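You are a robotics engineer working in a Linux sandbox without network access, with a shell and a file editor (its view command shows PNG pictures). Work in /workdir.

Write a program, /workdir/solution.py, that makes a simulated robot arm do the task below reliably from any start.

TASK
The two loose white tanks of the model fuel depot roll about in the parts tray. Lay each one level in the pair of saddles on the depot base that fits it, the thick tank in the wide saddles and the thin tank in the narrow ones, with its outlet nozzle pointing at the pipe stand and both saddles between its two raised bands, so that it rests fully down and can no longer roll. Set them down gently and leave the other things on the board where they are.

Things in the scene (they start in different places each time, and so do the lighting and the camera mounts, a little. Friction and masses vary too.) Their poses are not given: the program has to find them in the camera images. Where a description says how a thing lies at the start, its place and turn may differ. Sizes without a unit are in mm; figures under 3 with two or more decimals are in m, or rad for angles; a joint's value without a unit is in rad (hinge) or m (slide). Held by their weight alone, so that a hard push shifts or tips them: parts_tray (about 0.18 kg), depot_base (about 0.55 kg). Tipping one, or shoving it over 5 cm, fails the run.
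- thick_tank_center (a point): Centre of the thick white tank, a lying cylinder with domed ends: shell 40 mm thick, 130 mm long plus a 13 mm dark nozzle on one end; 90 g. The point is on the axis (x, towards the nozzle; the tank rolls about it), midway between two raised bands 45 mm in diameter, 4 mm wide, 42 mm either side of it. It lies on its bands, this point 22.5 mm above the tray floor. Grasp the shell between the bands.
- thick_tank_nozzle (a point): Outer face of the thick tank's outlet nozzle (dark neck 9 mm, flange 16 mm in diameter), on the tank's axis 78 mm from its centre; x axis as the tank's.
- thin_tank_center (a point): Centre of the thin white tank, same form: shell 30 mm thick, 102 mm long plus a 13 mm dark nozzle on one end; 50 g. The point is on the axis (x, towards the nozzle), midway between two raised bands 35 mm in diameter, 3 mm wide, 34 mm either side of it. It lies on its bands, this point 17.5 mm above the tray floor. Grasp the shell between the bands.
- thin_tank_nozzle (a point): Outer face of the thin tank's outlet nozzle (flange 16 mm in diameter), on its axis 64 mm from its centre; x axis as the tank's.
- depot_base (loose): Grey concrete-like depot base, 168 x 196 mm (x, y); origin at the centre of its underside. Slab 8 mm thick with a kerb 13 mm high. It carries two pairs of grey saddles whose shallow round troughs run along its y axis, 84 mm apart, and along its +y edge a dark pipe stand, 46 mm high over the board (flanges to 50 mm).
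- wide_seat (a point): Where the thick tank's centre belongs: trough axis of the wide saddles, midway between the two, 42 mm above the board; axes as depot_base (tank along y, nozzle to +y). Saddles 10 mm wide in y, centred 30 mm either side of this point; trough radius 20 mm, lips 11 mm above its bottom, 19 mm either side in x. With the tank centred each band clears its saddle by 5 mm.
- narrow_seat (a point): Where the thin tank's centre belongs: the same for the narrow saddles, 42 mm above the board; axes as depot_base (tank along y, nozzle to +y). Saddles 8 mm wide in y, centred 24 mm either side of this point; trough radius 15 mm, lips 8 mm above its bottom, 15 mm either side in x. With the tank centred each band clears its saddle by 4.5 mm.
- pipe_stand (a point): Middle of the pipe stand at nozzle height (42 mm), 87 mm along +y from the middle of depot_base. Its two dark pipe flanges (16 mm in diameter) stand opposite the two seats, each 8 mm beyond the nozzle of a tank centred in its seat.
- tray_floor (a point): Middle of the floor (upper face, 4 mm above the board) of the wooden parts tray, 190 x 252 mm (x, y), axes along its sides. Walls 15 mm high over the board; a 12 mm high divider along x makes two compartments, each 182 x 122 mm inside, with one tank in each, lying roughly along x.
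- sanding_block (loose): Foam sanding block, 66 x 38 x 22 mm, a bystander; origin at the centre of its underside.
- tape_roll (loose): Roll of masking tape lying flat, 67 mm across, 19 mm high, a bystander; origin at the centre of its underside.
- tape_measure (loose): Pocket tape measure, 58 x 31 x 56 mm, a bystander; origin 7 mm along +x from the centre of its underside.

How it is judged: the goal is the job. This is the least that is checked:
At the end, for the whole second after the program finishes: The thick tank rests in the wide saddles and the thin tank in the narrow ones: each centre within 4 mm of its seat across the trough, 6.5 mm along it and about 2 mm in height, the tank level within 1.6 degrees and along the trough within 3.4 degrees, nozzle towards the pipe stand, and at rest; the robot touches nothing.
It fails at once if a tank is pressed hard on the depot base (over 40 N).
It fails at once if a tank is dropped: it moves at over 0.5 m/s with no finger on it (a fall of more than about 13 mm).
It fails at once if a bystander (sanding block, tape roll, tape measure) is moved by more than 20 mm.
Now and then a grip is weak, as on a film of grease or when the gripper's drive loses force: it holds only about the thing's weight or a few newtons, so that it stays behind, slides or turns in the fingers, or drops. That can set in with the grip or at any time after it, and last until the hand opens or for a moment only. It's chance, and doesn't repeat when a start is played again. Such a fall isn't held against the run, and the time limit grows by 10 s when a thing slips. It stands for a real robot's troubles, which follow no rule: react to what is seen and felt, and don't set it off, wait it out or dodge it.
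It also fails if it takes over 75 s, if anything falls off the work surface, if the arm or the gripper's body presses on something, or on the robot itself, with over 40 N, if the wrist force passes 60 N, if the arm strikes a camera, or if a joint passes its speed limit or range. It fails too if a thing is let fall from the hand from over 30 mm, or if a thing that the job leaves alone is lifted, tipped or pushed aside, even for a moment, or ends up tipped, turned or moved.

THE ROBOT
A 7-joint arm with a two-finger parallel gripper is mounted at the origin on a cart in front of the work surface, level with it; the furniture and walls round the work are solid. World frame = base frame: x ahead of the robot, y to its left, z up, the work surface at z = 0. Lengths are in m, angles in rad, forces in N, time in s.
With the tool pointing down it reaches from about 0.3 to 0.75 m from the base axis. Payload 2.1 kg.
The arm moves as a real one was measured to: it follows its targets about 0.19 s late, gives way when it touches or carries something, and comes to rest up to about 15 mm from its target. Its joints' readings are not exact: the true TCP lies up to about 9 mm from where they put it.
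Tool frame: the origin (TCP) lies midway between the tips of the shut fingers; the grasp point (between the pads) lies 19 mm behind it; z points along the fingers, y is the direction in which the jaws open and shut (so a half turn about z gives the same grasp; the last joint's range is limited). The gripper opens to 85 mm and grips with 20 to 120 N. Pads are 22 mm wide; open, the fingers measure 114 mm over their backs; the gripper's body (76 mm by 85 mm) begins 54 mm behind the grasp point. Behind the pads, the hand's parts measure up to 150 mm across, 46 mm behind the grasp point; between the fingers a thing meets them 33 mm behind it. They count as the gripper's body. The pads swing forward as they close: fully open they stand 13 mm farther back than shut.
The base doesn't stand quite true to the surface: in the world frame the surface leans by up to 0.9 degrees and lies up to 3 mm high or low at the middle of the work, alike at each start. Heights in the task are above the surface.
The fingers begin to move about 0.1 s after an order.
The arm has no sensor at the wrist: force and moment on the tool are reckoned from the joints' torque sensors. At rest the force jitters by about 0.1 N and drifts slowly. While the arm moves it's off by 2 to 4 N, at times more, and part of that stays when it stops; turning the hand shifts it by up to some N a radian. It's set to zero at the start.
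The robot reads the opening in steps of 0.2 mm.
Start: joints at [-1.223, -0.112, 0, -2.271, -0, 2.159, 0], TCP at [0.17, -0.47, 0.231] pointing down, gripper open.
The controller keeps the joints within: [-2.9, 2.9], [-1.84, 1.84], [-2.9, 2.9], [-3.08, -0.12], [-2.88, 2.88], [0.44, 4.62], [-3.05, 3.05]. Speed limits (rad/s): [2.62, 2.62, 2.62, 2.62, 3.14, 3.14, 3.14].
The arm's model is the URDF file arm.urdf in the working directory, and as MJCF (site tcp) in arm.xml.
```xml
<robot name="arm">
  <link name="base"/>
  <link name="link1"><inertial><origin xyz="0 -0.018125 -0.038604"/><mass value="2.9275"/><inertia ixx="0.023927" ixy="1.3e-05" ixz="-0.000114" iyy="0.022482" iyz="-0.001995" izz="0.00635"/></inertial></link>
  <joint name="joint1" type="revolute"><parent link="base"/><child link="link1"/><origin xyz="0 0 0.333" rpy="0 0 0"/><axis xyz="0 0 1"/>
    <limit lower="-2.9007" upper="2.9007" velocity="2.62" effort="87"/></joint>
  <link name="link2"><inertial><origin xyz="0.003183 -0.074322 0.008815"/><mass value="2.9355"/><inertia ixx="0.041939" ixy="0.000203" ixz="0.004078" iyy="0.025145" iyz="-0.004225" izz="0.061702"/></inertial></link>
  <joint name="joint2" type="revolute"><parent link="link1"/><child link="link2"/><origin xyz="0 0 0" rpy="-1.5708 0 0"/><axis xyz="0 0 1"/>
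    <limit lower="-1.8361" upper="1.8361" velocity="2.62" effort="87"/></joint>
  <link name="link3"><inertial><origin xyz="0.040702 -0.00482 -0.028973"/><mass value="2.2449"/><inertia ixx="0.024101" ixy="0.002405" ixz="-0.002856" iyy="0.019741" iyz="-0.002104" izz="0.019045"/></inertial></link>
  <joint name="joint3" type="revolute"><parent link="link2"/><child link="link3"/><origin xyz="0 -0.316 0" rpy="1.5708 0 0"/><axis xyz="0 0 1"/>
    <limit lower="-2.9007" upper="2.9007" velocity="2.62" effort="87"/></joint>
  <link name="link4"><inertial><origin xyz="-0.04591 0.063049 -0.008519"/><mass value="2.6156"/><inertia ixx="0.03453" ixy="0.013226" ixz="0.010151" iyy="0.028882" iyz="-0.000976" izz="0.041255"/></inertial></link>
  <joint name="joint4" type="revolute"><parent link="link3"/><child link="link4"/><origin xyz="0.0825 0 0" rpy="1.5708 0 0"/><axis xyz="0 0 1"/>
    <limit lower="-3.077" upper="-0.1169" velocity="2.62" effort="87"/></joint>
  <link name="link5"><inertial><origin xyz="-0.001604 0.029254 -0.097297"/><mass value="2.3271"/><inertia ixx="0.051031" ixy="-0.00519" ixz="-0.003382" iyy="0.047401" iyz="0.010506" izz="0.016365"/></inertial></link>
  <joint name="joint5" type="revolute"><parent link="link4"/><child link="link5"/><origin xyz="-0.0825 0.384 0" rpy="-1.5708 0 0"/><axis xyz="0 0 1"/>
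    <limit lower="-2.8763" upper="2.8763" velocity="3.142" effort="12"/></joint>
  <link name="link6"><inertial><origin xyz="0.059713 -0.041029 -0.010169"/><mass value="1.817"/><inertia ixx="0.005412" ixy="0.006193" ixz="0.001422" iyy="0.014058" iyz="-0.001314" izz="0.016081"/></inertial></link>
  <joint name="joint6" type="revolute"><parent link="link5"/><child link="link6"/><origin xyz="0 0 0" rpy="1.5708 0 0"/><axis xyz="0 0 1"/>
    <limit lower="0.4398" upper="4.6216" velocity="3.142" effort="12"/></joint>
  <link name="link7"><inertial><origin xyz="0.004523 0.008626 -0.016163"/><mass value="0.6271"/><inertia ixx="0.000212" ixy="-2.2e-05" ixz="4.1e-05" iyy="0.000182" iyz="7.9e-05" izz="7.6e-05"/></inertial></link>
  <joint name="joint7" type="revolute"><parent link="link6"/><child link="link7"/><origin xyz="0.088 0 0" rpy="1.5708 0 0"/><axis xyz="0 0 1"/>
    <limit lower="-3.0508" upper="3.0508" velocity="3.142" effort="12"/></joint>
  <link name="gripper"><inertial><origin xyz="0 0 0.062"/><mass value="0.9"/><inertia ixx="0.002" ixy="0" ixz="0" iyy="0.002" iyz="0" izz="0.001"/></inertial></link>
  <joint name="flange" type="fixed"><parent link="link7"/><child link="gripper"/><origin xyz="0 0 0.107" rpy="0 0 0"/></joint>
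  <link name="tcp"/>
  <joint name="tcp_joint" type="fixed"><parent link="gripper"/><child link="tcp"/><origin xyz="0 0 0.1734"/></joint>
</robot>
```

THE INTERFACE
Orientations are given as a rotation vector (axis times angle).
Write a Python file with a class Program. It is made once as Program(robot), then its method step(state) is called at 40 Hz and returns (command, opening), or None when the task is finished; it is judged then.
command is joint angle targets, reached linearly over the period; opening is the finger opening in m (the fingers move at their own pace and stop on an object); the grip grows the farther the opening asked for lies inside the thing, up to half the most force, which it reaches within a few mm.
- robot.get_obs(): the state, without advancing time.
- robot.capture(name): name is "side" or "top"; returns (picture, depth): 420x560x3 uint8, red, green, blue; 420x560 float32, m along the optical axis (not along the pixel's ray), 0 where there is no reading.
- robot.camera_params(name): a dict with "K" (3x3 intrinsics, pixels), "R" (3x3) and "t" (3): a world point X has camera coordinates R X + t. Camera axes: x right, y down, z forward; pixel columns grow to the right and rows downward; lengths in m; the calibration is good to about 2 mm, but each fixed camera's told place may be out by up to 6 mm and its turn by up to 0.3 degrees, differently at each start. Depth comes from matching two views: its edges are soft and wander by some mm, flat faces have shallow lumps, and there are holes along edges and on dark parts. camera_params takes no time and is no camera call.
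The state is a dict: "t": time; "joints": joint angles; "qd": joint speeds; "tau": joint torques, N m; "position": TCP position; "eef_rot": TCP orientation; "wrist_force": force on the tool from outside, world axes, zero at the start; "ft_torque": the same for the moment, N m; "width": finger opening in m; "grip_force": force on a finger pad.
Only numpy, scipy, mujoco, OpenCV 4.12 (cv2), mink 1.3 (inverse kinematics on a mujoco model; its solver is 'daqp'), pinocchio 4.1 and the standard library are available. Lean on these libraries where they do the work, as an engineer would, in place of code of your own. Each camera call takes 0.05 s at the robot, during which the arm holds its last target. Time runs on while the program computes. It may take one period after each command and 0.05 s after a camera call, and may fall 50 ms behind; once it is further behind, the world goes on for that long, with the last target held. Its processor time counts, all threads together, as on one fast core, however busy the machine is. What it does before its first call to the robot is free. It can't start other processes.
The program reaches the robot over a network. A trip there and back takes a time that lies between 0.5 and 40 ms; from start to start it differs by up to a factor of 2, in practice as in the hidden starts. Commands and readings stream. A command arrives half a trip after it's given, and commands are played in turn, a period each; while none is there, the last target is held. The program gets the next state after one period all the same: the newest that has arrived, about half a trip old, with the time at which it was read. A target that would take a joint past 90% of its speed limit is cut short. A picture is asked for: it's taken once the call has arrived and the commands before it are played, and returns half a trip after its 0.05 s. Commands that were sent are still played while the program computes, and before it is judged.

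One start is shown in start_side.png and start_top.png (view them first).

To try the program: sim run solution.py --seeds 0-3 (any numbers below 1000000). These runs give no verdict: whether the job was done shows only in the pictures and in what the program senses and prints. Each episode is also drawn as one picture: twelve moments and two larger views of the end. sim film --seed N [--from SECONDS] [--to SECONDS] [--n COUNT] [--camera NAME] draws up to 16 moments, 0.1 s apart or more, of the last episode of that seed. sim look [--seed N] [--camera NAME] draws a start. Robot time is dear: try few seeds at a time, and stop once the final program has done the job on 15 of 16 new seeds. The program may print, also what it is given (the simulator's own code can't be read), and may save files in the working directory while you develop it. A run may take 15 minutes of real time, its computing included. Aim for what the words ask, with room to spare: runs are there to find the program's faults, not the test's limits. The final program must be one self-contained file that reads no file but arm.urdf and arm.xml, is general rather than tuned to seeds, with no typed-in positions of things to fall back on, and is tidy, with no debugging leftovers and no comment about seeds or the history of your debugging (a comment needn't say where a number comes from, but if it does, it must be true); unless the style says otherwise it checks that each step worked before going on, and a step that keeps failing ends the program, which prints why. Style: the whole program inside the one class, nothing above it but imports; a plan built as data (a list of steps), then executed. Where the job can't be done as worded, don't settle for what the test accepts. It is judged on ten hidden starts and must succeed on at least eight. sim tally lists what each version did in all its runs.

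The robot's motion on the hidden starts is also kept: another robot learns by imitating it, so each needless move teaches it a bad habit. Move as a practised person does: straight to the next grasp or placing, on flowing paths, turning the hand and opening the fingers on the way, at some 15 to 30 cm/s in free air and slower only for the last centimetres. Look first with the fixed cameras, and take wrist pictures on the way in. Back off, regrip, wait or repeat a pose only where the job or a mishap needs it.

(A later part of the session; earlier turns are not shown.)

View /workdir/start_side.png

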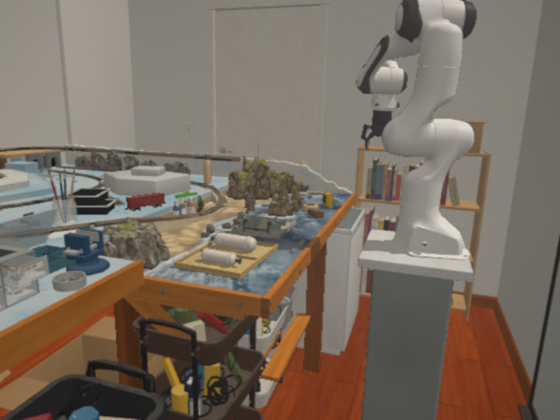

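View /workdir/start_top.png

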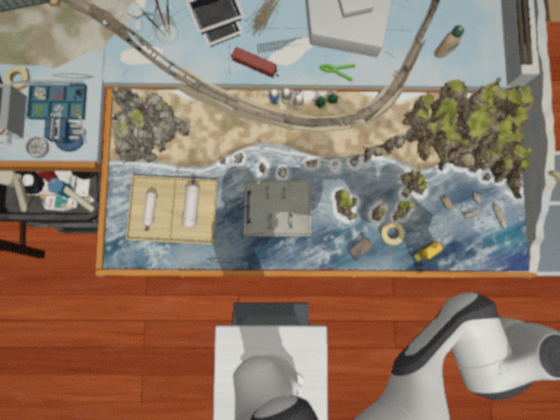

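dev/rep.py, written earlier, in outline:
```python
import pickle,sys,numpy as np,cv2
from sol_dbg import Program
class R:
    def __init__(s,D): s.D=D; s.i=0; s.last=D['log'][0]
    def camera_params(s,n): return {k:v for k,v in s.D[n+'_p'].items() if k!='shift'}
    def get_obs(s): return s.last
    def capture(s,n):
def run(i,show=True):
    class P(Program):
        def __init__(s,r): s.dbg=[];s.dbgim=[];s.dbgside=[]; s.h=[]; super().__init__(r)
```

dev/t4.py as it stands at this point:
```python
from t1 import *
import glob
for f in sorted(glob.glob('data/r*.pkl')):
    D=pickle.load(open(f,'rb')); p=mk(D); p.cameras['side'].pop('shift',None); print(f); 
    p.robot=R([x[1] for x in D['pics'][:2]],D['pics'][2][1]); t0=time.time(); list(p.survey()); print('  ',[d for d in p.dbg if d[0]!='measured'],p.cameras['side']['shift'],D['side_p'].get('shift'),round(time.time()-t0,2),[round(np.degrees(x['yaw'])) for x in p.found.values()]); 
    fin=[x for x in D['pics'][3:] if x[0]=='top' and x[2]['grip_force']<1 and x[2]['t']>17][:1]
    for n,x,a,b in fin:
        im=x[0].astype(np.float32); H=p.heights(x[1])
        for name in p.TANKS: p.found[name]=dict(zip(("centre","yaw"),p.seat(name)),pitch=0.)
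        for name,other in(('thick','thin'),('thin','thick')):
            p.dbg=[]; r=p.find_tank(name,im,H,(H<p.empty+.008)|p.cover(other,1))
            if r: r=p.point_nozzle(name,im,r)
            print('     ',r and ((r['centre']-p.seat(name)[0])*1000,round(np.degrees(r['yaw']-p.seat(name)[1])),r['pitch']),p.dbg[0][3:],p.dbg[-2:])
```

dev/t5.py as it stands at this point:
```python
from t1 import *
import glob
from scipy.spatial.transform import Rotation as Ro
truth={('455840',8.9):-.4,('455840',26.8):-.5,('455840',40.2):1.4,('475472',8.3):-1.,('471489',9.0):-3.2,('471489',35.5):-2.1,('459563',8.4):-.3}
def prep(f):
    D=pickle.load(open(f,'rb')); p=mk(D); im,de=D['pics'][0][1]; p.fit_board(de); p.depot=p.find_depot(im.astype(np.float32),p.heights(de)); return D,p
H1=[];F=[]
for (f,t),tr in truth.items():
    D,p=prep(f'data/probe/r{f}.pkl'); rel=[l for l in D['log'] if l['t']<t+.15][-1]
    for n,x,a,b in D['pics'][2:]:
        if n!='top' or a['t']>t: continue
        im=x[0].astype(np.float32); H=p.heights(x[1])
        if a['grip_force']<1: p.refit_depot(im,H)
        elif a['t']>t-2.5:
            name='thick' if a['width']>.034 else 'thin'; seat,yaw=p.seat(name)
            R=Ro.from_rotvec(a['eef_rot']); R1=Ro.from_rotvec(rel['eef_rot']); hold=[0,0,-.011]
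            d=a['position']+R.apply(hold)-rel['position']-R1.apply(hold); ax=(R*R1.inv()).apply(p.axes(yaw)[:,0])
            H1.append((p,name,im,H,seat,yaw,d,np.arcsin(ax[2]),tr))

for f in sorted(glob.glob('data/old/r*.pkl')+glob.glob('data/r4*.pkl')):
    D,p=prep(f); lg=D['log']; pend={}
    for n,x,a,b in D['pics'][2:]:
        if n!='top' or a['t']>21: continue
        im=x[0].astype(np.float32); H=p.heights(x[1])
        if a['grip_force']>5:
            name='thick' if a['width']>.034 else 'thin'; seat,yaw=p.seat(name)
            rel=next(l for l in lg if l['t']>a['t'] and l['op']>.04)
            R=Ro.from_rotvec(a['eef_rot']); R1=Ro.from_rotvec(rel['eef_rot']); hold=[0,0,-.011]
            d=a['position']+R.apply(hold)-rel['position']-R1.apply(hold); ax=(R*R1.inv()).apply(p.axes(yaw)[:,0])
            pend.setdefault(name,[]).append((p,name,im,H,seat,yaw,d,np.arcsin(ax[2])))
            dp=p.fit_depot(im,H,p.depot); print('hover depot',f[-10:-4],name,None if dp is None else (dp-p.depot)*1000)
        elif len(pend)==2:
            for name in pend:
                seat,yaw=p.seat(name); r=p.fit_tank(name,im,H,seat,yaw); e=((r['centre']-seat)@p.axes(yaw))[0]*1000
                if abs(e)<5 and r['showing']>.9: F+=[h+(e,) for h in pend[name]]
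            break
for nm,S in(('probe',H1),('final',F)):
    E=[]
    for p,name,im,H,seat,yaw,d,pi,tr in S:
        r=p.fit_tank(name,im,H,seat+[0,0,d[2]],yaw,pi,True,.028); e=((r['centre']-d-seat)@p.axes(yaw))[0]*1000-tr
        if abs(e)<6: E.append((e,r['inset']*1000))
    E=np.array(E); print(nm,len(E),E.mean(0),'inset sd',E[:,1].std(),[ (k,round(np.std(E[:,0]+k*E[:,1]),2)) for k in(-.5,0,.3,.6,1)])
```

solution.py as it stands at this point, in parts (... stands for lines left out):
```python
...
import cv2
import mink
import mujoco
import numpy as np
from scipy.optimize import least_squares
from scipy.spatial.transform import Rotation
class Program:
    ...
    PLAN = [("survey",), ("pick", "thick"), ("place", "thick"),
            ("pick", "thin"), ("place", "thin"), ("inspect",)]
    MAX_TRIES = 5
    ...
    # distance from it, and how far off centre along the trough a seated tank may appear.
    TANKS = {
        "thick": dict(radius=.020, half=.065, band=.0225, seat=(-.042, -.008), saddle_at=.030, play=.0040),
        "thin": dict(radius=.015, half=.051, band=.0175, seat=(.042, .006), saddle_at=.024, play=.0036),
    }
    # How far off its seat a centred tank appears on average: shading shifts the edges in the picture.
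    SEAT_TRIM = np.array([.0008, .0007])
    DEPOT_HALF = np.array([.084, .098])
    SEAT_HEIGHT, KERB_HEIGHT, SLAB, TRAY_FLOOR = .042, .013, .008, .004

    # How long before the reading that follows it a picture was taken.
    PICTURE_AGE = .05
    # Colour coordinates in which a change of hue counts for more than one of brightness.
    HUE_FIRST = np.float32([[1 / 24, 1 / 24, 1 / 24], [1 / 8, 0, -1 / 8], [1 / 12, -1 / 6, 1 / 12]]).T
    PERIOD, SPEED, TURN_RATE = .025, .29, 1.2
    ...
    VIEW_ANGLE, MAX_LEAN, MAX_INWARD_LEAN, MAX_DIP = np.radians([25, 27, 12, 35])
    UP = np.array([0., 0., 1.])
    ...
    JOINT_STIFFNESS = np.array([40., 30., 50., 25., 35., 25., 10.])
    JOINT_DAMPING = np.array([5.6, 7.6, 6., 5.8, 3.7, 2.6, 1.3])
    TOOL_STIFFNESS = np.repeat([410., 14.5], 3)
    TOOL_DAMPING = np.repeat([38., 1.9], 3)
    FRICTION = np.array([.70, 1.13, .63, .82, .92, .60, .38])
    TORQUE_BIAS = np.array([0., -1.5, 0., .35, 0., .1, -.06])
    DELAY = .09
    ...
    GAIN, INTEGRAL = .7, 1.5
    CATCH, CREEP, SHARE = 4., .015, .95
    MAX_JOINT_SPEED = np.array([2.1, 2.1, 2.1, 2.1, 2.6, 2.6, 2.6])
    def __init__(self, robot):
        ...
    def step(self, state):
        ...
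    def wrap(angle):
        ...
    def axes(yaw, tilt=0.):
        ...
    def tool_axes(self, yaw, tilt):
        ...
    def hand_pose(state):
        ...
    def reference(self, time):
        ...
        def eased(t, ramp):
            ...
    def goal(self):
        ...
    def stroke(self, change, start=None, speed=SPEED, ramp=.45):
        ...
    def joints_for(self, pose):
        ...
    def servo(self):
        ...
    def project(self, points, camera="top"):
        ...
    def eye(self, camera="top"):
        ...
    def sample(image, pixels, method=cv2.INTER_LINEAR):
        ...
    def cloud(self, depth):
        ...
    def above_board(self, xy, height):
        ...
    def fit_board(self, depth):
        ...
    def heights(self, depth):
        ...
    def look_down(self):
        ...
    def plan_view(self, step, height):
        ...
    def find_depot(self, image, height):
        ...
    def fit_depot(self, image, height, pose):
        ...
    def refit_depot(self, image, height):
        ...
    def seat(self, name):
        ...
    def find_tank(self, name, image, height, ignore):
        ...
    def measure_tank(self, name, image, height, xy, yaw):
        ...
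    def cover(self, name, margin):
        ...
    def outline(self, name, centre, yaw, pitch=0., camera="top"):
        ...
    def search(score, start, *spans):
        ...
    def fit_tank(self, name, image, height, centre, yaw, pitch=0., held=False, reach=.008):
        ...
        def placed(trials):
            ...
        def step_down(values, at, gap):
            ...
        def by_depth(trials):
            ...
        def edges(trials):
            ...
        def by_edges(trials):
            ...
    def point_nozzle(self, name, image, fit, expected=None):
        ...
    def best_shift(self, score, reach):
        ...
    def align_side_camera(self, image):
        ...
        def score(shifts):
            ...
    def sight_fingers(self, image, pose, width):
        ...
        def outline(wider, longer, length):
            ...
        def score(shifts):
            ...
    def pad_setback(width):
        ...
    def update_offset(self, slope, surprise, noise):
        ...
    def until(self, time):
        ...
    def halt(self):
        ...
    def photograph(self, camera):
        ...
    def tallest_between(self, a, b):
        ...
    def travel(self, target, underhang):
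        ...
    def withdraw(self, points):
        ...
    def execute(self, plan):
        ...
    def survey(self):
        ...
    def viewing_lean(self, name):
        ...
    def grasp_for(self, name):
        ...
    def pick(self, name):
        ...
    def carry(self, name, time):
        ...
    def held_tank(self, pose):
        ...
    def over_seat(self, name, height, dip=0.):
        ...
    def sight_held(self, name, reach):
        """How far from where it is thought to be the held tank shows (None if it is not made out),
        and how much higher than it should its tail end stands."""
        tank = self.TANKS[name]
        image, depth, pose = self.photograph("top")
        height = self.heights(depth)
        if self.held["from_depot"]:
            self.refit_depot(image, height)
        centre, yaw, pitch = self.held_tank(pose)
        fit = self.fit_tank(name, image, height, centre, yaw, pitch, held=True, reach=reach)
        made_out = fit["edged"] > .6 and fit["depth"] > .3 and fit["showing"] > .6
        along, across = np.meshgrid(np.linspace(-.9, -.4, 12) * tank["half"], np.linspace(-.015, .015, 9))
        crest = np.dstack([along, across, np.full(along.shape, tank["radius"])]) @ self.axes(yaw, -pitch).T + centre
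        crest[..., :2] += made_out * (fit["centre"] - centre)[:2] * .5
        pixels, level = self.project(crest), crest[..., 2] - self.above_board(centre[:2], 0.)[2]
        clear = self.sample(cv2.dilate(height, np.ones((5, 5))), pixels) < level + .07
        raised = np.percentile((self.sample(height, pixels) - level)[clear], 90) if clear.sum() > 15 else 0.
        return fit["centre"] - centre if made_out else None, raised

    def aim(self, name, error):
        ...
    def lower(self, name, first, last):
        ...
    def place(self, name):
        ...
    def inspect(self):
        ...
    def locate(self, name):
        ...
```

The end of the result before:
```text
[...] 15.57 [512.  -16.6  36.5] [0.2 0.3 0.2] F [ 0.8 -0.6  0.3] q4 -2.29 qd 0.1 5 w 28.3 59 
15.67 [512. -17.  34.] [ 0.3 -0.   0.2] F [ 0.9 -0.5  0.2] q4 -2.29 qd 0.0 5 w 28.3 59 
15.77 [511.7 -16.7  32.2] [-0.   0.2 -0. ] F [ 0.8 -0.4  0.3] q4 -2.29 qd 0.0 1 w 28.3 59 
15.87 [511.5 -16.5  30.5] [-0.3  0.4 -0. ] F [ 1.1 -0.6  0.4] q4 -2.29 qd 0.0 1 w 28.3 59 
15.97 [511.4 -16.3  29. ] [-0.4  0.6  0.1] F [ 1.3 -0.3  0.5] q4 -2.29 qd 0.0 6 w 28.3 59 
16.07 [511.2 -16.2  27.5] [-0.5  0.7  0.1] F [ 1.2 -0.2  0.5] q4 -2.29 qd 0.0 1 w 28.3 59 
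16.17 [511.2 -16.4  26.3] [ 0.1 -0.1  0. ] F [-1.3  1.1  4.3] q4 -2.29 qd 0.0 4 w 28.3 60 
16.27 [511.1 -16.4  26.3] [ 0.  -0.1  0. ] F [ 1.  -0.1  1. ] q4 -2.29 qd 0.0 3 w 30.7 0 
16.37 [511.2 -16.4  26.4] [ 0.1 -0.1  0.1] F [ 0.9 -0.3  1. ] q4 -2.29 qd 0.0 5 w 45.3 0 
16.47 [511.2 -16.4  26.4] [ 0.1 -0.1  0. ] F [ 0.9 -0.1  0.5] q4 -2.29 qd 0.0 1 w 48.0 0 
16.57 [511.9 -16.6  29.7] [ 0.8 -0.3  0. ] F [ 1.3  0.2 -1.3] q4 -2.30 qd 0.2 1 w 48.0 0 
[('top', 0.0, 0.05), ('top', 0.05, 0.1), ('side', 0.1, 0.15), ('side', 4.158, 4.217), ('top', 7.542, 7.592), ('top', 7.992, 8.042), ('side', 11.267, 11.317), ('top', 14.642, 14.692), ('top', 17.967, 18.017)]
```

```bash
cd /workdir && cat > dev/bias.py <<'E'
import pickle,sys,glob,numpy as np
sys.path.insert(0,'dev')
from sol_dbg import Program
from rep import R
np.set_printoptions(precision=1,suppress=True)
for f in sorted(glob.glob('data/r*.pkl')+glob.glob('data/old/r*.pkl')+glob.glob('data/probe/r*.pkl')):
  try:
    D=pickle.load(open(f,'rb')); r=R(D)
    class P(Program):
        def __init__(s,r): s.dbg=[];s.dbgim=[];s.dbgside=[]; super().__init__(r)
    p=P(r); list(p.survey()); L=D['log']; T=np.array([l['t'] for l in L]); op=np.array([l['op'] for l in L])
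    pics=D['pics']; last=[x for x in pics if x[0]=='top'][-1]
    im=last[1][0].astype(np.float32); h=p.heights(last[1][1]); d0=p.depot.copy()
    for name in ('thick','thin'):
        tank=p.TANKS[name]; rad=tank['radius']
        idx=np.nonzero(np.isclose(op,2*rad-.014))[0]
        if np.diff(idx).max()>1: continue
        rel=p.hand_pose(L[idx[-1]]); p.depot=d0.copy(); seat,yaw=p.seat(name)
        sense=1 if np.cos(rel[3]-yaw)>0 else -1
        hold=np.array([0,0,-.01]); cen=lambda q:q[:3]+p.tool_axes(*q[3:])@hold
        p.refit_depot(im,h); s2,y2=p.seat(name); fin=p.fit_tank(name,im,h,s2,y2,reach=.016)
        out=[]
        for x in pics:
            if x[0]=='top' and T[idx[0]]<x[2]['t']<T[idx[-1]]:
                a,b=p.hand_pose(x[2]),p.hand_pose(x[3]); sh=.05/max(x[3]['t']-x[2]['t'],.05); q=b+sh*p.wrap(a-b)
                c=seat+cen(q)-cen(rel); pitch=sense*(rel[4]-q[4])
                fit=p.fit_tank(name,x[1][0].astype(np.float32),p.heights(x[1][1]),c,p.wrap(q[3]+np.pi*(sense<0)),pitch,held=True,reach=.012)
                pred=seat+fit['centre']-c
                out.append('dip %3.0f z %2.0f final-pred %5.1f inset %.1f'%(np.degrees(pitch),(c-seat)[2]*1e3,((fin['centre']-pred)@p.axes(yaw))[0]*1e3,fit['inset']*1e3))
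        print(f[5:],name,'final %5.1f e%.2f inset %.1f'%(((fin['centre']-s2)@p.axes(yaw))[0]*1e3,fin['edged'],fin['inset']*1e3),'|',' | '.join(out))
  except Exception as e: print(f,repr(e)[:80])
E
python dev/bias.py
```

```text
old/r438331.pkl thick final   0.2 e1.00 inset 2.0 | dip  -0 z 41 final-pred  -0.8 inset 0.4 | dip  -0 z 16 final-pred  -0.7 inset 1.0
old/r438331.pkl thin final   1.7 e1.00 inset 1.0 | dip  -0 z 41 final-pred  -0.5 inset 0.7 | dip  -0 z 16 final-pred  -1.3 inset 0.7
old/r448725.pkl thick final   0.8 e1.00 inset 1.7 | dip   0 z 42 final-pred  -0.4 inset 1.0 | dip   0 z 17 final-pred   0.2 inset 1.7
old/r448725.pkl thin final   2.8 e1.00 inset 1.3 | dip   0 z 42 final-pred  27.5 inset -0.6 | dip  -0 z 18 final-pred  27.5 inset -0.6
old/r449083.pkl thick final   0.6 e1.00 inset 3.3 | dip   0 z 38 final-pred  -0.7 inset 2.7 | dip   0 z 13 final-pred  -0.0 inset 3.0
old/r449083.pkl thin final   1.7 e1.00 inset 2.7 | dip   0 z 42 final-pred  25.3 inset -0.6 | dip  -0 z 18 final-pred  25.3 inset -0.6
old/r452071.pkl thick final   0.7 e1.00 inset 3.0 | dip   0 z 43 final-pred  -0.6 inset 2.7 | dip   0 z 18 final-pred  -0.9 inset 2.7
old/r452071.pkl thin final   0.7 e1.00 inset 2.3 | dip -12 z 49 final-pred  -2.7 inset 0.7
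old/r454850.pkl thick final   1.8 e1.00 inset 1.3 | dip  -0 z 42 final-pred   0.3 inset 1.0 | dip  -0 z 16 final-pred   0.9 inset 2.0
old/r454850.pkl thin final   2.3 e1.00 inset 1.0 | dip  -0 z 45 final-pred   0.7 inset 0.6 | dip  -0 z 19 final-pred  -0.2 inset 0.7
old/r455840.pkl thin final  -2.9 e1.00 inset 1.0 | dip -12 z 48 final-pred  -1.3 inset 1.0
old/r462806.pkl thick final   0.5 e1.00 inset 2.0 | dip  -0 z 42 final-pred  -3.2 inset 0.7 | dip  -0 z 16 final-pred  -2.7 inset 1.0
old/r462806.pkl thin final   1.8 e1.00 inset 1.7 | dip  -0 z 43 final-pred  -1.2 inset 1.0 | dip   0 z 18 final-pred  -1.5 inset 1.3
old/r471483.pkl thick final   2.5 e1.00 inset 2.7 | dip   0 z 41 final-pred   2.9 inset 0.4 | dip   0 z 15 final-pred   3.5 inset 1.0
old/r471483.pkl thin final   1.2 e1.00 inset 0.7 | dip   0 z 41 final-pred   0.1 inset 0.0 | dip   0 z 15 final-pred   1.4 inset 1.0
old/r471489.pkl thin final   2.1 e1.00 inset 1.7 | dip  -6 z 46 final-pred  -0.8 inset 2.7
old/r475472.pkl thick final   2.7 e1.00 inset 2.7 | dip  -0 z 42 final-pred   3.2 inset 1.3 | dip  -0 z 17 final-pred   3.2 inset 2.0
probe/r459563.pkl thick final  -4.2 e1.00 inset 3.0 | dip   0 z 42 final-pred  -3.5 inset 2.0 | dip   0 z 27 final-pred  -4.6 inset 2.0
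probe/r459563.pkl thin final   0.8 e1.00 inset 2.0 | dip  -0 z 43 final-pred  -1.7 inset 1.4 | dip  -0 z 28 final-pred  -1.7 inset 1.3
probe/r471489.pkl thick final  -2.7 e1.00 inset 2.0 | dip  -0 z 41 final-pred  -0.4 inset 3.3 | dip  -0 z 26 final-pred   0.3 inset 3.6
probe/r475472.pkl thick final  -4.0 e1.00 inset 2.3 | dip  -0 z 41 final-pred   1.6 inset 1.7 | dip  -0 z 26 final-pred   1.9 inset 2.7
probe/r475472.pkl thin final  -4.0 e1.00 inset 2.0 | dip  -0 z 38 final-pred  -1.8 inset 1.0 | dip  -0 z 23 final-pred  -1.3 inset 1.0
r438331.pkl thick final   0.2 e1.00 inset 1.7 | dip  -0 z 41 final-pred   3.1 inset 0.7 | dip  -0 z 26 final-pred   2.3 inset 0.0
r449083.pkl thick final  -1.0 e1.00 inset 3.3 | dip -22 z 40 final-pred  -4.2 inset 2.4 | dip -17 z 47 final-pred  -3.4 inset 2.3
r449083.pkl thin final  -0.7 e0.99 inset 2.4 | dip -11 z 48 final-pred  -1.2 inset 2.3
r452071.pkl thin final  -1.3 e1.00 inset 2.3 | dip -13 z 48 final-pred  -2.8 inset 0.4
r454850.pkl thick final   1.3 e1.00 inset 1.4 | dip  -0 z 43 final-pred   1.0 inset 1.3 | dip  -0 z 28 final-pred   0.9 inset 2.0
r458428.pkl thick final  -0.7 e1.00 inset 1.3 | dip   0 z 41 final-pred  -1.9 inset 0.0 | dip   0 z 26 final-pred  -0.6 inset 1.3
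r458428.pkl thin final  -3.0 e1.00 inset 1.0 | dip  -7 z 45 final-pred  -3.8 inset 0.0
r460078.pkl thick final  -1.0 e1.00 inset 2.3 | dip   0 z 43 final-pred  -3.0 inset 0.3 | dip   0 z 28 final-pred  -1.6 inset 1.7
r460078.pkl thin final  -3.0 e0.99 inset 2.3 | dip -15 z 50 final-pred  -4.0 inset 2.3
r461160.pkl thick final   0.3 e1.00 inset 2.3 | dip  -0 z 42 final-pred  -0.1 inset 1.7 | dip  -0 z 27 final-pred  -0.4 inset 2.0
r462806.pkl thick final  -3.0 e1.00 inset 2.3 | dip  -0 z 41 final-pred  -3.1 inset 1.0 | dip  -0 z 26 final-pred  -3.4 inset 1.0
r462806.pkl thin final   0.0 e1.00 inset 1.7 | dip   0 z 50 final-pred   0.2 inset 2.3 | dip  -0 z 40 final-pred   0.1 inset 2.0 | dip  -0 z 28 final-pred  -1.4 inset 1.0
r471483.pkl thin final  -0.6 e1.00 inset 1.0 | dip -12 z 43 final-pred  -1.2 inset 0.0
```

```bash
cd /workdir && python - <<'E'
for f in ('solution.py','dev/sol_dbg.py'):
    s=open(f).read()
    def rep(a,b):
        global s
        assert s.count(a)==1,a
        s=s.replace(a,b)
    rep('''    DEPOT_HALF = np''','''    # How far a tank seen nozzle down ends up towards its tail once levelled, on average, per radian.
    LEVELLING_DRIFT = .01
    DEPOT_HALF = np''')
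    rep('''        return fit["centre"] - centre if made_out else None, raised
''','''        error = fit["centre"] - centre + self.LEVELLING_DRIFT * pitch * self.axes(yaw)[:, 0]
        return error if made_out else None, raised
''')
    open(f,'w').write(s)
E
md5sum solution.py; sim run solution.py --seeds 104-109 | sed 's/peaks (.*limit)//'
```

```text
181276b00f041d3f8d0d8ce9c582f00a  solution.py
seed 104: ran (20.37 s, 0.81 s of it while the program computed)
  : {'wrist_N': 5.78, 'joint_speed': 0.67}
  printed:
    The thick tank shows -0.2 mm along and -0.7 mm across from its seat, -0.6 degrees askew.
    The thin tank shows 1.8 mm along and -1.0 mm across from its seat, 0.3 degrees askew.
    Both tanks lie in their saddles.
seed 105: ran (19.21 s, 0.72 s of it while the program computed)
  : {'wrist_N': 3.91, 'joint_speed': 0.68}
  printed:
    The thick tank shows 1.0 mm along and 0.1 mm across from its seat, -0.3 degrees askew.
    The thin tank shows 0.0 mm along and -0.3 mm across from its seat, -1.2 degrees askew.
    Both tanks lie in their saddles.
seed 106: ran (3.41 s, 1.34 s of it while the program computed)
  : {'wrist_N': 0.06, 'joint_speed': 0.0}
  printed:
    0.0 s, survey: the depot is not in view
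    0.0 s, survey: the depot is not in view
    0.0 s, survey: the depot is not in view
    0.0 s, survey: the depot is not in view
    0.0 s, survey: the depot is not in view
    Giving up: this keeps failing.
seed 107: ran (18.32 s, 0.82 s of it while the program computed)
  : {'wrist_N': 4.79, 'joint_speed': 0.64}
  printed:
    The thick tank shows 1.0 mm along and 0.2 mm across from its seat, 0.3 degrees askew.
    The thin tank shows -2.0 mm along and -0.4 mm across from its seat, -0.5 degrees askew.
    Both tanks lie in their saddles.
seed 108: ran (19.97 s, 0.59 s of it while the program computed)
  : {'wrist_N': 5.71, 'joint_speed': 0.54}
  printed:
    The thick tank shows 0.7 mm along and -0.3 mm across from its seat, -1.1 degrees askew.
    The thin tank shows -0.3 mm along and 0.0 mm across from its seat, -1.9 degrees askew.
    Both tanks lie in their saddles.
seed 109: ran (18.62 s, 0.73 s of it while the program computed)
  : {'wrist_N': 4.26, 'joint_speed': 0.27}
  printed:
    The thick tank shows 0.9 mm along and 1.1 mm across from its seat, 1.7 degrees askew.
    The thin tank shows -0.3 mm along and 0.4 mm across from its seat, 0.3 degrees askew.
    Both tanks lie in their saddles.
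seed 104 drawn, picture: /workdir/pics/film_50_104.png
seed 105 drawn, picture: /workdir/pics/film_50_105.png
seed 107 drawn, picture: /workdir/pics/film_50_107.png
seed 108 drawn, picture: /workdir/pics/film_50_108.png
seed 109 drawn, picture: /workdir/pics/film_50_109.png
6 run
```

```bash
cd /workdir && cat dev/grab.py; ls data/*.pkl data/old | tr '\n' ' '; cat dev/per.py | head -40; sim look --seed 106 --camera top
```

```text
import numpy as np, pickle, time
class Program:
    def __init__(s, robot):
        s.r=robot
        d={}
        for n in ("top","side"):
            d[n]=[robot.capture(n) for _ in range(3)]
            d[n+"_p"]=robot.camera_params(n)
        d["obs"]=robot.get_obs()
        f="data/g%d.pkl"%(time.time()*1000)
        pickle.dump(d,open(f,"wb"))
        print(f, d["top_p"], d["side_p"], d["obs"])
    def step(s,st):
        return None
data/e0.pkl data/e1.pkl data/r438331.pkl data/r449083.pkl data/r452071.pkl data/r454850.pkl data/r458428.pkl data/r460078.pkl data/r461160.pkl data/r462806.pkl data/r471483.pkl data/s0.pkl data/s1.pkl data/s2.pkl data/s3.pkl data/s4.pkl data/s5.pkl data/s6.pkl data/s7.pkl  data/old: r438331.pkl r448725.pkl r449083.pkl r452071.pkl r454850.pkl r455840.pkl r461160.pkl r462806.pkl r471483.pkl r471489.pkl r475472.pkl import pickle, numpy as np, cv2, time
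from scipy.optimize import least_squares
def proj(p,X):
    c=(X@p['R'].T+p['t'])@p['K'].T
    return c[...,:2]/c[...,2:]
def samp(im,uv):
    uv=uv.astype(np.float32)
    return cv2.remap(im,uv[...,0],uv[...,1],cv2.INTER_LINEAR,borderMode=cv2.BORDER_REPLICATE)
def cloud(d,p):
    K,R,t=p['K'],p['R'],p['t']
    v,u=np.mgrid[:420,:560]
    c=np.stack([(u-K[0,2])/K[0,0]*d,(v-K[1,2])/K[1,1]*d,d],-1)
    return (c-t)@R
def Rz(a): return np.array([[np.cos(a),-np.sin(a),0],[np.sin(a),np.cos(a),0],[0,0,1]])
def plane(P,de):
    r=np.hypot(P[...,0],P[...,1])
    m=(de>0)&(P[...,0]>.3)&(r<.75)&(abs(P[...,2])<.03)
    Q=P[m][::3]; A=np.c_[Q[:,:2],np.ones(len(Q))]; k=np.ones(len(Q),bool)
    for i in range(8):
        c=np.linalg.lstsq(A[k],Q[k,2],rcond=None)[0]; r=Q[:,2]-A@c; k=(r<.004)&(r>-.009)
    return c
def lift(c,X):
    X=np.array(X,float); X[...,2]+=X[...,:2]@c[:2]+c[2]; return X
def coarse_depot(im,p,c,H):
    s=.004; g=im.mean(2)
    ty,tx=np.meshgrid(np.arange(-22,24)*s,np.arange(-19,20)*s)
    T=np.ones(tx.shape,np.float32)
    T[(abs(ty-.085)<.005)&(abs(tx)<.05)]=.3
    for x,y,d,w in((-.042,-.008,.03,.019),(.042,.006,.024,.015)):
        T[(abs(tx-x)<w)&(abs(abs(ty-y)-d)<.005)]=.75
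    T=cv2.GaussianBlur(T,(0,0),1.1)
    Y,X=np.meshgrid(np.arange(-.7,.7,s),np.arange(.2,.8,s))
    O=samp(g,proj(p,lift(c,np.stack([X,Y,X*0+.025],-1))))
    O=cv2.GaussianBlur(O,(0,0),.7)
    h=samp(H,proj(p,lift(c,np.stack([X,Y,X*0+.01],-1)))); ok=cv2.blur(((h>0)&(h<.05)).astype(np.float32),(35,35))>.85
    best=(-1,)
    n=71
    for a in np.radians(np.arange(0,360,6)):
        M=cv2.getRotationMatrix2D((22,19),np.degrees(a),1); M[:,2]+=np.array([n//2-22,n//2-19])
        W=cv2.warpAffine(np.ones_like(T),M,(n,n),flags=cv2.INTER_NEAREST)
picture: /workdir/pics/look_1.png
```

```bash
cd /workdir && sim run dev/grab.py --seeds 106 | head -4 | cut -c1-200
```

View /workdir/pics/look_1.png

```text
seed 106: ran (1.61 s)
  peaks (forces smoothed over 0.04 s; joint_speed as a share of its limit): {'wrist_N': 0.06, 'joint_speed': 0.0}
  printed:
    data/g1799216171604.pkl {'K': array([[460.89087919,   0.        , 278.57227494],
```

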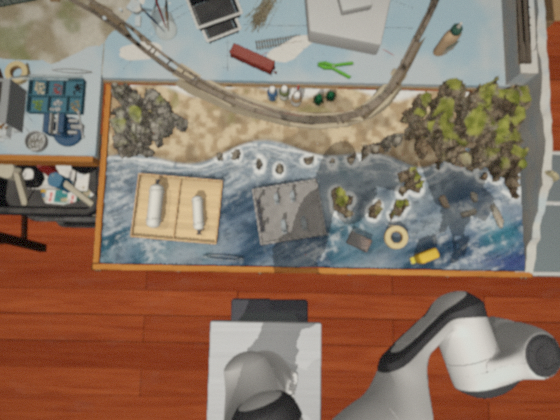

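```bash
cd /workdir && cat > dev/starts.py <<'E'
import pickle,glob,numpy as np,sys
sys.path.insert(0,'.')
def starts():
    seen={}
    for f in sorted(glob.glob('data/**/*.pkl',recursive=True)):
        D=pickle.load(open(f,'rb'))
        if not isinstance(D,dict) or 'top_p' not in D: continue
        k=int(D['top_p']['t'][1]*1e6)
        if k in seen: continue
        if 'top' in D: top,side=D['top'][:2],D['side'][0]
        elif 'pics' in D and len(D['pics'])>2 and D['pics'][1][0]=='top' and D['pics'][2][0]=='side': top,side=[D['pics'][0][1],D['pics'][1][1]],D['pics'][2][1]
        else: continue
        seen[k]=dict(top=top,side=side,top_p=D['top_p'],side_p=D['side_p'])
    return seen
class R:
    def __init__(s,D): s.D=D; s.i=0
    def camera_params(s,n): return {k:v for k,v in s.D[n+'_p'].items() if k!='shift'}
    def get_obs(s): return dict(t=0.,joints=np.array([-1.223,-.112,0,-2.271,0,2.159,0]),position=np.array([.17,-.47,.23]),eef_rot=np.array([np.pi,0,0]))
    def capture(s,n):
        if n=='side': return s.D['side']
        s.i+=1; return s.D['top'][s.i%2]
E
cat > dev/dv.py <<'E'
from starts import *
import cv2
from solution import Program
tiles=[]
for k,D in starts().items():
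    p=Program(R(D)); im=np.mean([x[0] for x in D['top']],0,dtype=np.float32); p.fit_board(D['top'][0][1]); h=np.mean([p.heights(x[1]) for x in D['top']],0)
    d=p.find_depot(im,h); print(k,d)
    xy,px=p.plan_view(.0025,.025); sl=np.s_[30:140,150:290]
    g=np.log(im.mean(2)+10); bh=cv2.morphologyEx(p.sample(g,px),cv2.MORPH_BLACKHAT,np.ones((11,11),np.uint8))
    t=np.vstack([p.sample(im,px)[sl][...,::-1],np.dstack([np.clip(bh[sl]*400,0,255)]*3),np.dstack([np.clip(p.sample(h,px)[sl]*6000+30,0,255)]*3)])
    tiles.append(cv2.resize(t.astype(np.uint8),None,fx=1.5,fy=1.5))
while len(tiles)%9: tiles.append(tiles[0]*0)
cv2.imwrite('pics/dv.png',np.vstack([np.hstack(tiles[i:i+9]) for i in range(0,len(tiles),9)]))
E
python dev/dv.py
```

View /workdir/pics/dv.png

```text
469505 None
438331 [0.43929481 0.35370144 0.20356778]
448725 [0.4949306  0.02788989 6.18828929]
449083 [ 0.47012449 -0.06253388 -0.04844246]
452071 [ 0.47386665 -0.01876294  0.06049681]
454850 [0.46257785 0.35509735 6.12500523]
455840 [ 0.48775731 -0.03856674  6.15953696]
461160 [0.47082349 0.31021923 6.18490262]
462806 [0.47936855 0.3164389  0.21080461]
471483 [ 0.47530979 -0.0355643   6.074348  ]
471489 [0.45743301 0.00727049 6.07937603]
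475472 [0.47945405 0.35881617 0.0401358 ]
459563 [0.46458184 0.35338298 0.12570221]
458428 [ 4.69248794e-01 -4.98332814e-03  6.19779484e+00]
460078 [ 0.46251325 -0.05274646  0.01278768]
```

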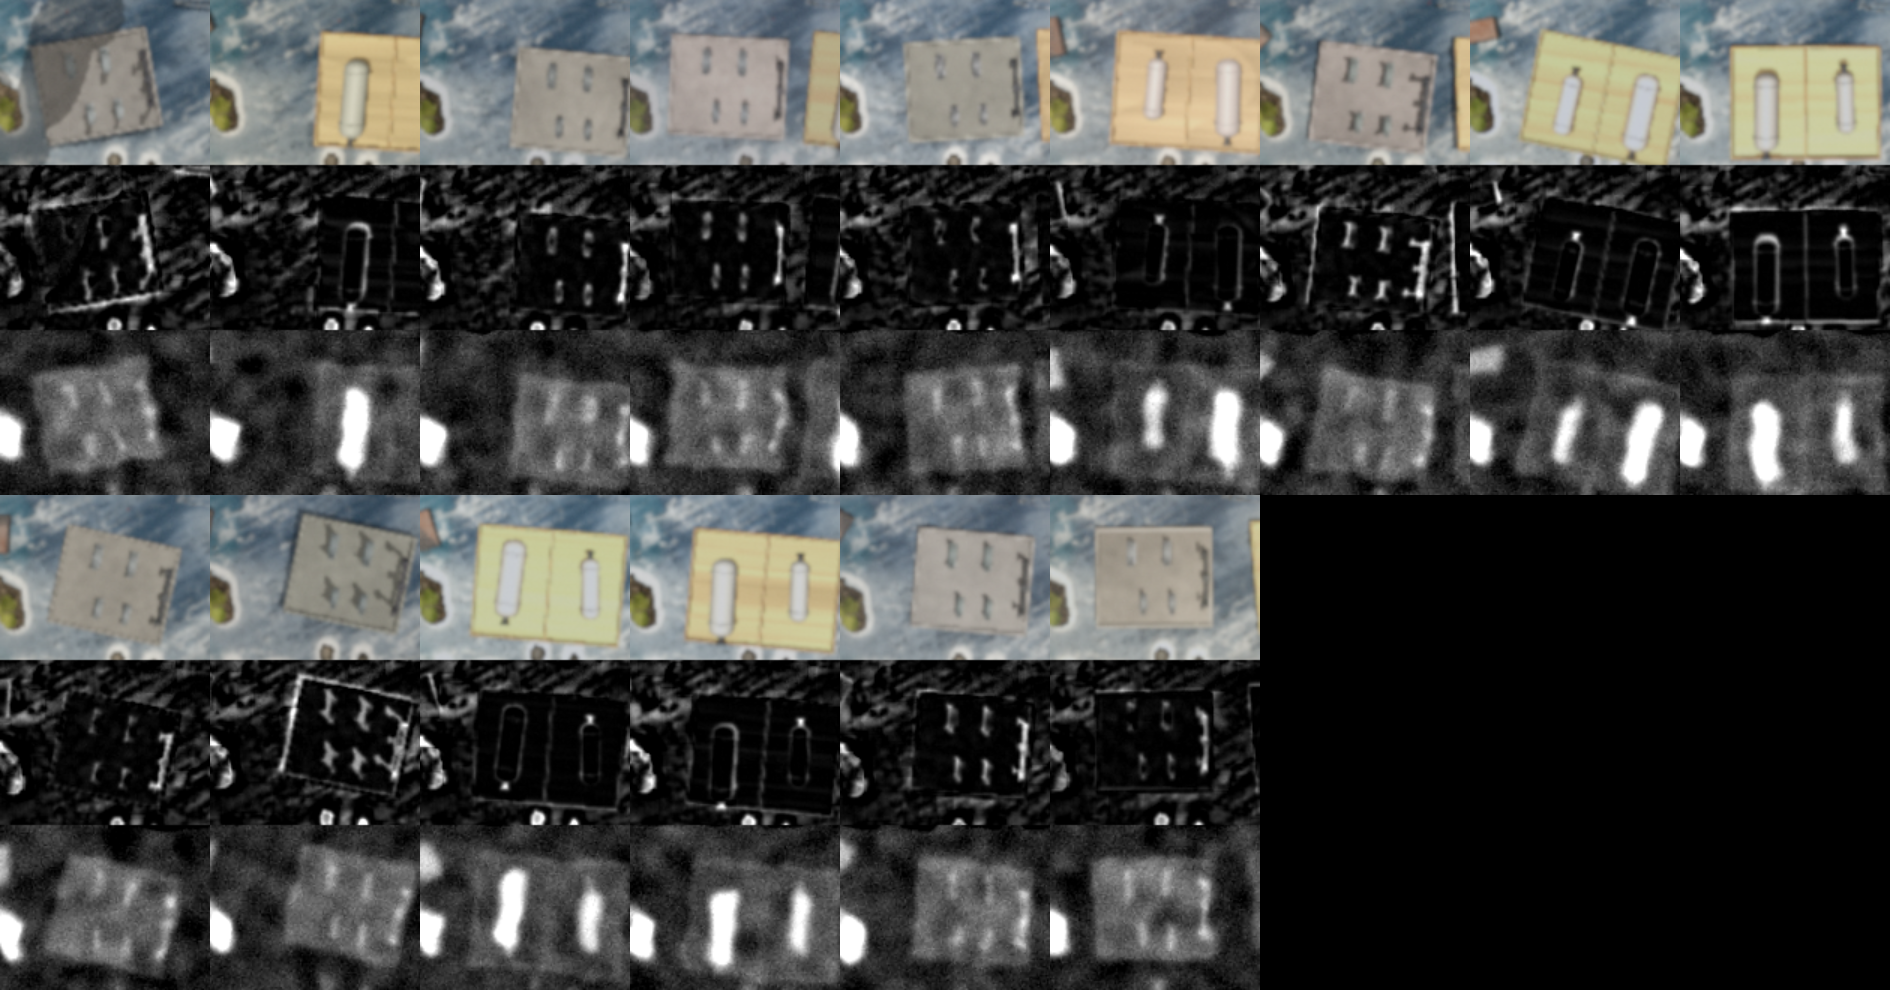

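```bash
cd /workdir && cat > dev/dv2.py <<'E'
from starts import *
import cv2
from solution import Program
def maps(self,image,height):
    xy, pixels = self.plan_view(.005, .025)
    grey = self.sample(cv2.GaussianBlur(np.log(image.mean(2)+10), (0, 0), 1.), pixels)
    marks = cv2.morphologyEx(grey, cv2.MORPH_BLACKHAT, np.ones((KS, KS), np.uint8))
    level = self.sample(height, pixels)
    slab = ((level > .006) & (level < .04)).astype(np.float32)
    grid = np.stack(np.meshgrid(*[np.arange(-24, 25) * .005] * 2, indexing="ij"), -1)
    out=[]
    for yaw in np.radians(np.arange(0, 180, 6)):
        x, y = np.moveaxis(grid @ self.axes(yaw)[:2, :2], -1, 0)
        inside = ((np.abs(x) < .076) & (np.abs(y) < .094)).astype(np.float32)
        dark = np.exp(-((y - .085) / .007) ** 2) * (np.abs(x) < .05)
        for tank in self.TANKS.values():
            along = np.abs(y - tank["seat"][1]) - tank["saddle_at"]
            dark += .35 * np.exp(-(along / .007) ** 2) * (np.abs(x - tank["seat"][0]) < tank["radius"])
        pattern = inside * (dark-np.average(dark, weights=inside))
        pattern = (pattern / np.linalg.norm(pattern)).astype(np.float32)
        spread = cv2.filter2D(marks ** 2, -1, inside) - cv2.filter2D(marks, -1, inside) ** 2 / inside.sum()
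        scale = cv2.filter2D(slab,-1,inside/inside.sum()) / np.sqrt(np.maximum(spread, 0) + .02**2 * inside.sum())
        for turn, kernel in ((0., pattern), (np.pi, cv2.flip(pattern, -1))):
            out.append((yaw+turn,cv2.filter2D(marks, -1, kernel) * scale))
    return xy,out
rng=np.random.default_rng(0)
def shade(p,im,c):
    u=p.project(np.r_[c[:2],0.])+rng.uniform(-30,30,2); a=rng.uniform(0,6.28); r,cc=np.indices(im.shape[:2])
    d=(cc-u[0])*np.cos(a)+(r-u[1])*np.sin(a); m=((d>0)&(d<rng.uniform(15,90))).astype(np.float32)
    return im*(1-rng.uniform(.25,.5)*cv2.GaussianBlur(m,(0,0),.8))[...,None]
if __name__=='__main__':
  S=starts()
  for KS in (5,7):
    print(KS)
    for k,D in S.items():
        p=Program(R(D)); im=np.mean([x[0] for x in D['top']],0,dtype=np.float32); p.fit_board(D['top'][0][1]); h=np.mean([p.heights(x[1]) for x in D['top']],0)
        res=[];true=None
        for j in range(6):
            I=im if j==0 else shade(p,im,true).astype(np.float32)
            xy,o=maps(p,I,h); y,m=max(o,key=lambda a:a[1].max()); b=np.r_[xy.reshape(-1,2)[m.argmax()],y]
            if true is None: true=p.fit_depot(im,h,b)
            near=np.linalg.norm(xy-true[:2],axis=2)<.02
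            t=max(m[near].max() for y,m in o if abs(p.wrap(y-true[2]))<.2)
            f=max(m[~near].max() if abs(p.wrap(y-true[2]))<.2 else m.max() for y,m in o)
            e=p.fit_depot(I,h,b)-true; e[2]=p.wrap(e[2])
            res.append('%.2f/%.2f(%.1f)'%(t,f,np.linalg.norm(e[:2])*1e3))
        print(k,true.round(3),*res)
E
python dev/dv2.py
```

```text
5
469505 [ 0.469 -0.064  0.174] 0.67/0.47(0.0) 0.62/0.44(0.0) 0.63/0.42(0.0) 0.68/0.47(0.0) 0.68/0.45(0.0) 0.68/0.47(0.0)
438331 [0.439 0.354 0.204] 0.77/0.52(0.0) 0.78/0.53(0.0) 0.77/0.53(0.0) 0.78/0.53(0.0) 0.78/0.52(0.0) 0.69/0.47(0.0)
448725 [0.495 0.028 6.188] 0.80/0.50(0.0) 0.80/0.48(0.0) 0.80/0.50(0.0) 0.80/0.51(0.0) 0.80/0.49(0.0) 0.80/0.49(0.0)
449083 [ 0.47  -0.063 -0.048] 0.60/0.35(0.0) 0.61/0.36(0.0) 0.60/0.36(0.0) 0.60/0.36(0.0) 0.60/0.35(0.0) 0.60/0.35(0.0)
452071 [ 0.474 -0.019  0.06 ] 0.69/0.41(0.0) 0.68/0.41(0.0) 0.69/0.41(0.0) 0.69/0.51(0.0) 0.69/0.41(0.0) 0.68/0.41(0.0)
454850 [0.463 0.355 6.125] 0.79/0.52(0.0) 0.77/0.52(0.0) 0.76/0.50(0.0) 0.79/0.51(0.0) 0.74/0.51(0.0) 0.79/0.52(0.0)
455840 [ 0.488 -0.039  6.16 ] 0.65/0.45(0.0) 0.64/0.45(0.0) 0.65/0.45(0.0) 0.68/0.44(0.0) 0.66/0.45(0.0) 0.65/0.45(0.0)
461160 [0.471 0.31  6.185] 0.80/0.51(0.0) 0.80/0.51(0.0) 0.79/0.51(0.0) 0.75/0.54(0.0) 0.79/0.50(0.0) 0.80/0.51(0.0)
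462806 [0.479 0.316 0.211] 0.83/0.61(0.0) 0.83/0.60(0.0) 0.82/0.61(0.0) 0.80/0.58(0.0) 0.82/0.62(0.0) 0.83/0.62(0.0)
471483 [ 0.475 -0.036  6.074] 0.63/0.45(0.0) 0.63/0.43(0.0) 0.64/0.44(0.0) 0.62/0.41(0.0) 0.62/0.45(0.0) 0.63/0.44(0.0)
471489 [0.457 0.007 6.079] 0.50/0.49(0.0) 0.50/0.52(0.8) 0.53/0.50(0.0) 0.50/0.48(0.0) 0.50/0.53(0.6) 0.51/0.40(0.0)
475472 [0.479 0.359 0.04 ] 0.83/0.54(0.0) 0.83/0.54(0.0) 0.83/0.54(0.0) 0.83/0.54(0.0) 0.83/0.54(0.0) 0.83/0.55(0.0)
459563 [0.465 0.353 0.126] 0.79/0.52(0.0) 0.79/0.53(0.0) 0.79/0.52(0.0) 0.79/0.52(0.0) 0.77/0.52(0.0) 0.77/0.54(0.0)
458428 [ 4.690e-01 -5.000e-03  6.198e+00] 0.71/0.43(0.0) 0.70/0.42(0.0) 0.72/0.43(0.0) 0.70/0.44(0.0) 0.70/0.41(0.0) 0.55/0.37(0.0)
460078 [ 0.463 -0.053  0.013] 0.62/0.48(0.0) 0.61/0.53(0.0) 0.60/0.48(0.0) 0.62/0.48(0.0) 0.63/0.48(0.0) 0.63/0.47(0.0)
7
469505 [ 0.469 -0.064  0.174] 0.65/0.44(0.0) 0.62/0.44(0.0) 0.57/0.44(0.0) 0.56/0.45(0.0) 0.58/0.41(0.0) 0.68/0.44(0.0)
438331 [0.439 0.354 0.204] 0.79/0.55(0.0) 0.70/0.49(0.0) 0.79/0.55(0.0) 0.79/0.54(0.0) 0.78/0.57(0.0) 0.79/0.55(0.0)
448725 [0.495 0.028 6.188] 0.80/0.49(0.0) 0.78/0.52(0.0) 0.79/0.48(0.0) 0.77/0.56(0.0) 0.80/0.49(0.0) 0.80/0.48(0.0)
449083 [ 0.47  -0.063 -0.048] 0.61/0.36(0.0) 0.60/0.38(0.0) 0.51/0.45(0.0) 0.59/0.39(0.0) 0.61/0.39(0.0) 0.58/0.36(0.0)
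452071 [ 0.474 -0.019  0.06 ] 0.70/0.41(0.0) 0.68/0.42(0.0) 0.69/0.39(0.0) 0.69/0.39(0.0) 0.68/0.40(0.0) 0.69/0.41(0.0)
454850 [0.463 0.355 6.125] 0.79/0.53(0.0) 0.74/0.56(0.0) 0.79/0.53(0.0) 0.76/0.54(0.0) 0.76/0.51(0.0) 0.65/0.44(0.0)
455840 [ 0.488 -0.039  6.16 ] 0.63/0.43(0.0) 0.58/0.43(0.0) 0.62/0.43(0.0) 0.62/0.44(0.0) 0.62/0.42(0.0) 0.63/0.42(0.0)
461160 [0.471 0.31  6.185] 0.80/0.50(0.0) 0.79/0.53(0.0) 0.80/0.49(0.0) 0.80/0.50(0.0) 0.77/0.48(0.0) 0.79/0.48(0.0)
462806 [0.479 0.316 0.211] 0.84/0.62(0.0) 0.81/0.57(0.0) 0.84/0.62(0.0) 0.84/0.62(0.0) 0.83/0.61(0.0) 0.82/0.59(0.0)
471483 [ 0.475 -0.036  6.074] 0.62/0.43(0.0) 0.61/0.41(0.0) 0.56/0.40(0.0) 0.62/0.43(0.0) 0.61/0.44(0.0) 0.60/0.43(0.0)
471489 [0.457 0.007 2.939] 0.52/0.52(0.0) 0.53/0.54(0.0) 0.52/0.53(0.0) 0.54/0.54(0.1) 0.49/0.49(0.0) 0.48/0.50(0.7)
475472 [0.479 0.359 0.04 ] 0.84/0.55(0.0) 0.84/0.51(0.0) 0.84/0.55(0.0) 0.84/0.53(0.0) 0.83/0.54(0.0) 0.84/0.54(0.0)
459563 [0.465 0.353 0.126] 0.82/0.53(0.0) 0.82/0.52(0.0) 0.82/0.55(0.0) 0.80/0.52(0.0) 0.82/0.53(0.0) 0.82/0.53(0.0)
458428 [ 4.690e-01 -5.000e-03  6.198e+00] 0.73/0.44(0.0) 0.71/0.54(0.0) 0.73/0.46(0.0) 0.73/0.45(0.0) 0.72/0.46(0.0) 0.72/0.44(0.0)
460078 [ 0.463 -0.053  0.013] 0.62/0.52(0.0) 0.60/0.52(0.0) 0.58/0.52(0.0) 0.50/0.52(256.4) 0.60/0.55(0.0) 0.62/0.52(0.0)
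```

```bash
cd /workdir && python - <<'E'
s=open('dev/dv2.py').read()
s=s.replace('''    slab =''','''    marks = marks + np.float32(KH) * cv2.morphologyEx(self.sample(cv2.GaussianBlur(height,(0,0),1.),pixels), cv2.MORPH_TOPHAT, np.ones((KT, KT), np.uint8))
    slab =''').replace("for KS in (5,7):\n    print(KS)","for KS,KH,KT in ((5,25,7),(5,50,7),(5,50,9),(5,100,7)):\n    print(KS,KH,KT); rows=[]").replace("range(6)","range(4)")
s=s.replace("res.append('%.2f/%.2f(%.1f)'%(t,f,np.linalg.norm(e[:2])*1e3))","res.append((t,t-f))").replace("print(k,true.round(3),*res)","print('%.2f/%.2f%s'%(*np.min(res,0),'!'*int(np.cos(true[2])<0)),end=' ')\n    print()")
open('dev/dv3.py','w').write(s)
E
python dev/dv3.py
```

```text
5 25 7
0.75/0.25 0.81/0.27 0.77/0.21 0.67/0.19 0.69/0.20 0.80/0.22 0.74/0.27 0.80/0.25 0.84/0.19 0.72/0.18 0.66/0.24 0.83/0.24 0.79/0.21 0.78/0.27 0.71/0.23 
5 50 7
0.75/0.21 0.79/0.24 0.73/0.19 0.67/0.16 0.67/0.14 0.78/0.21 0.71/0.24 0.77/0.24 0.76/0.18 0.70/0.16 0.67/0.25 0.81/0.22 0.78/0.20 0.78/0.24 0.71/0.23 
5 50 9
0.71/0.19 0.73/0.16 0.70/0.19 0.63/0.13 0.64/0.07 0.77/0.21 0.69/0.22 0.73/0.24 0.77/0.19 0.65/0.15 0.68/0.23 0.78/0.22 0.77/0.19 0.74/0.24 0.69/0.20 
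5 100 7
0.72/0.19 0.77/0.20 0.69/0.16 0.64/0.13 0.61/0.05 0.77/0.21 0.68/0.21 0.73/0.22 0.77/0.18 0.66/0.15 0.66/0.23 0.78/0.20 0.75/0.19 0.76/0.22 0.71/0.21
```

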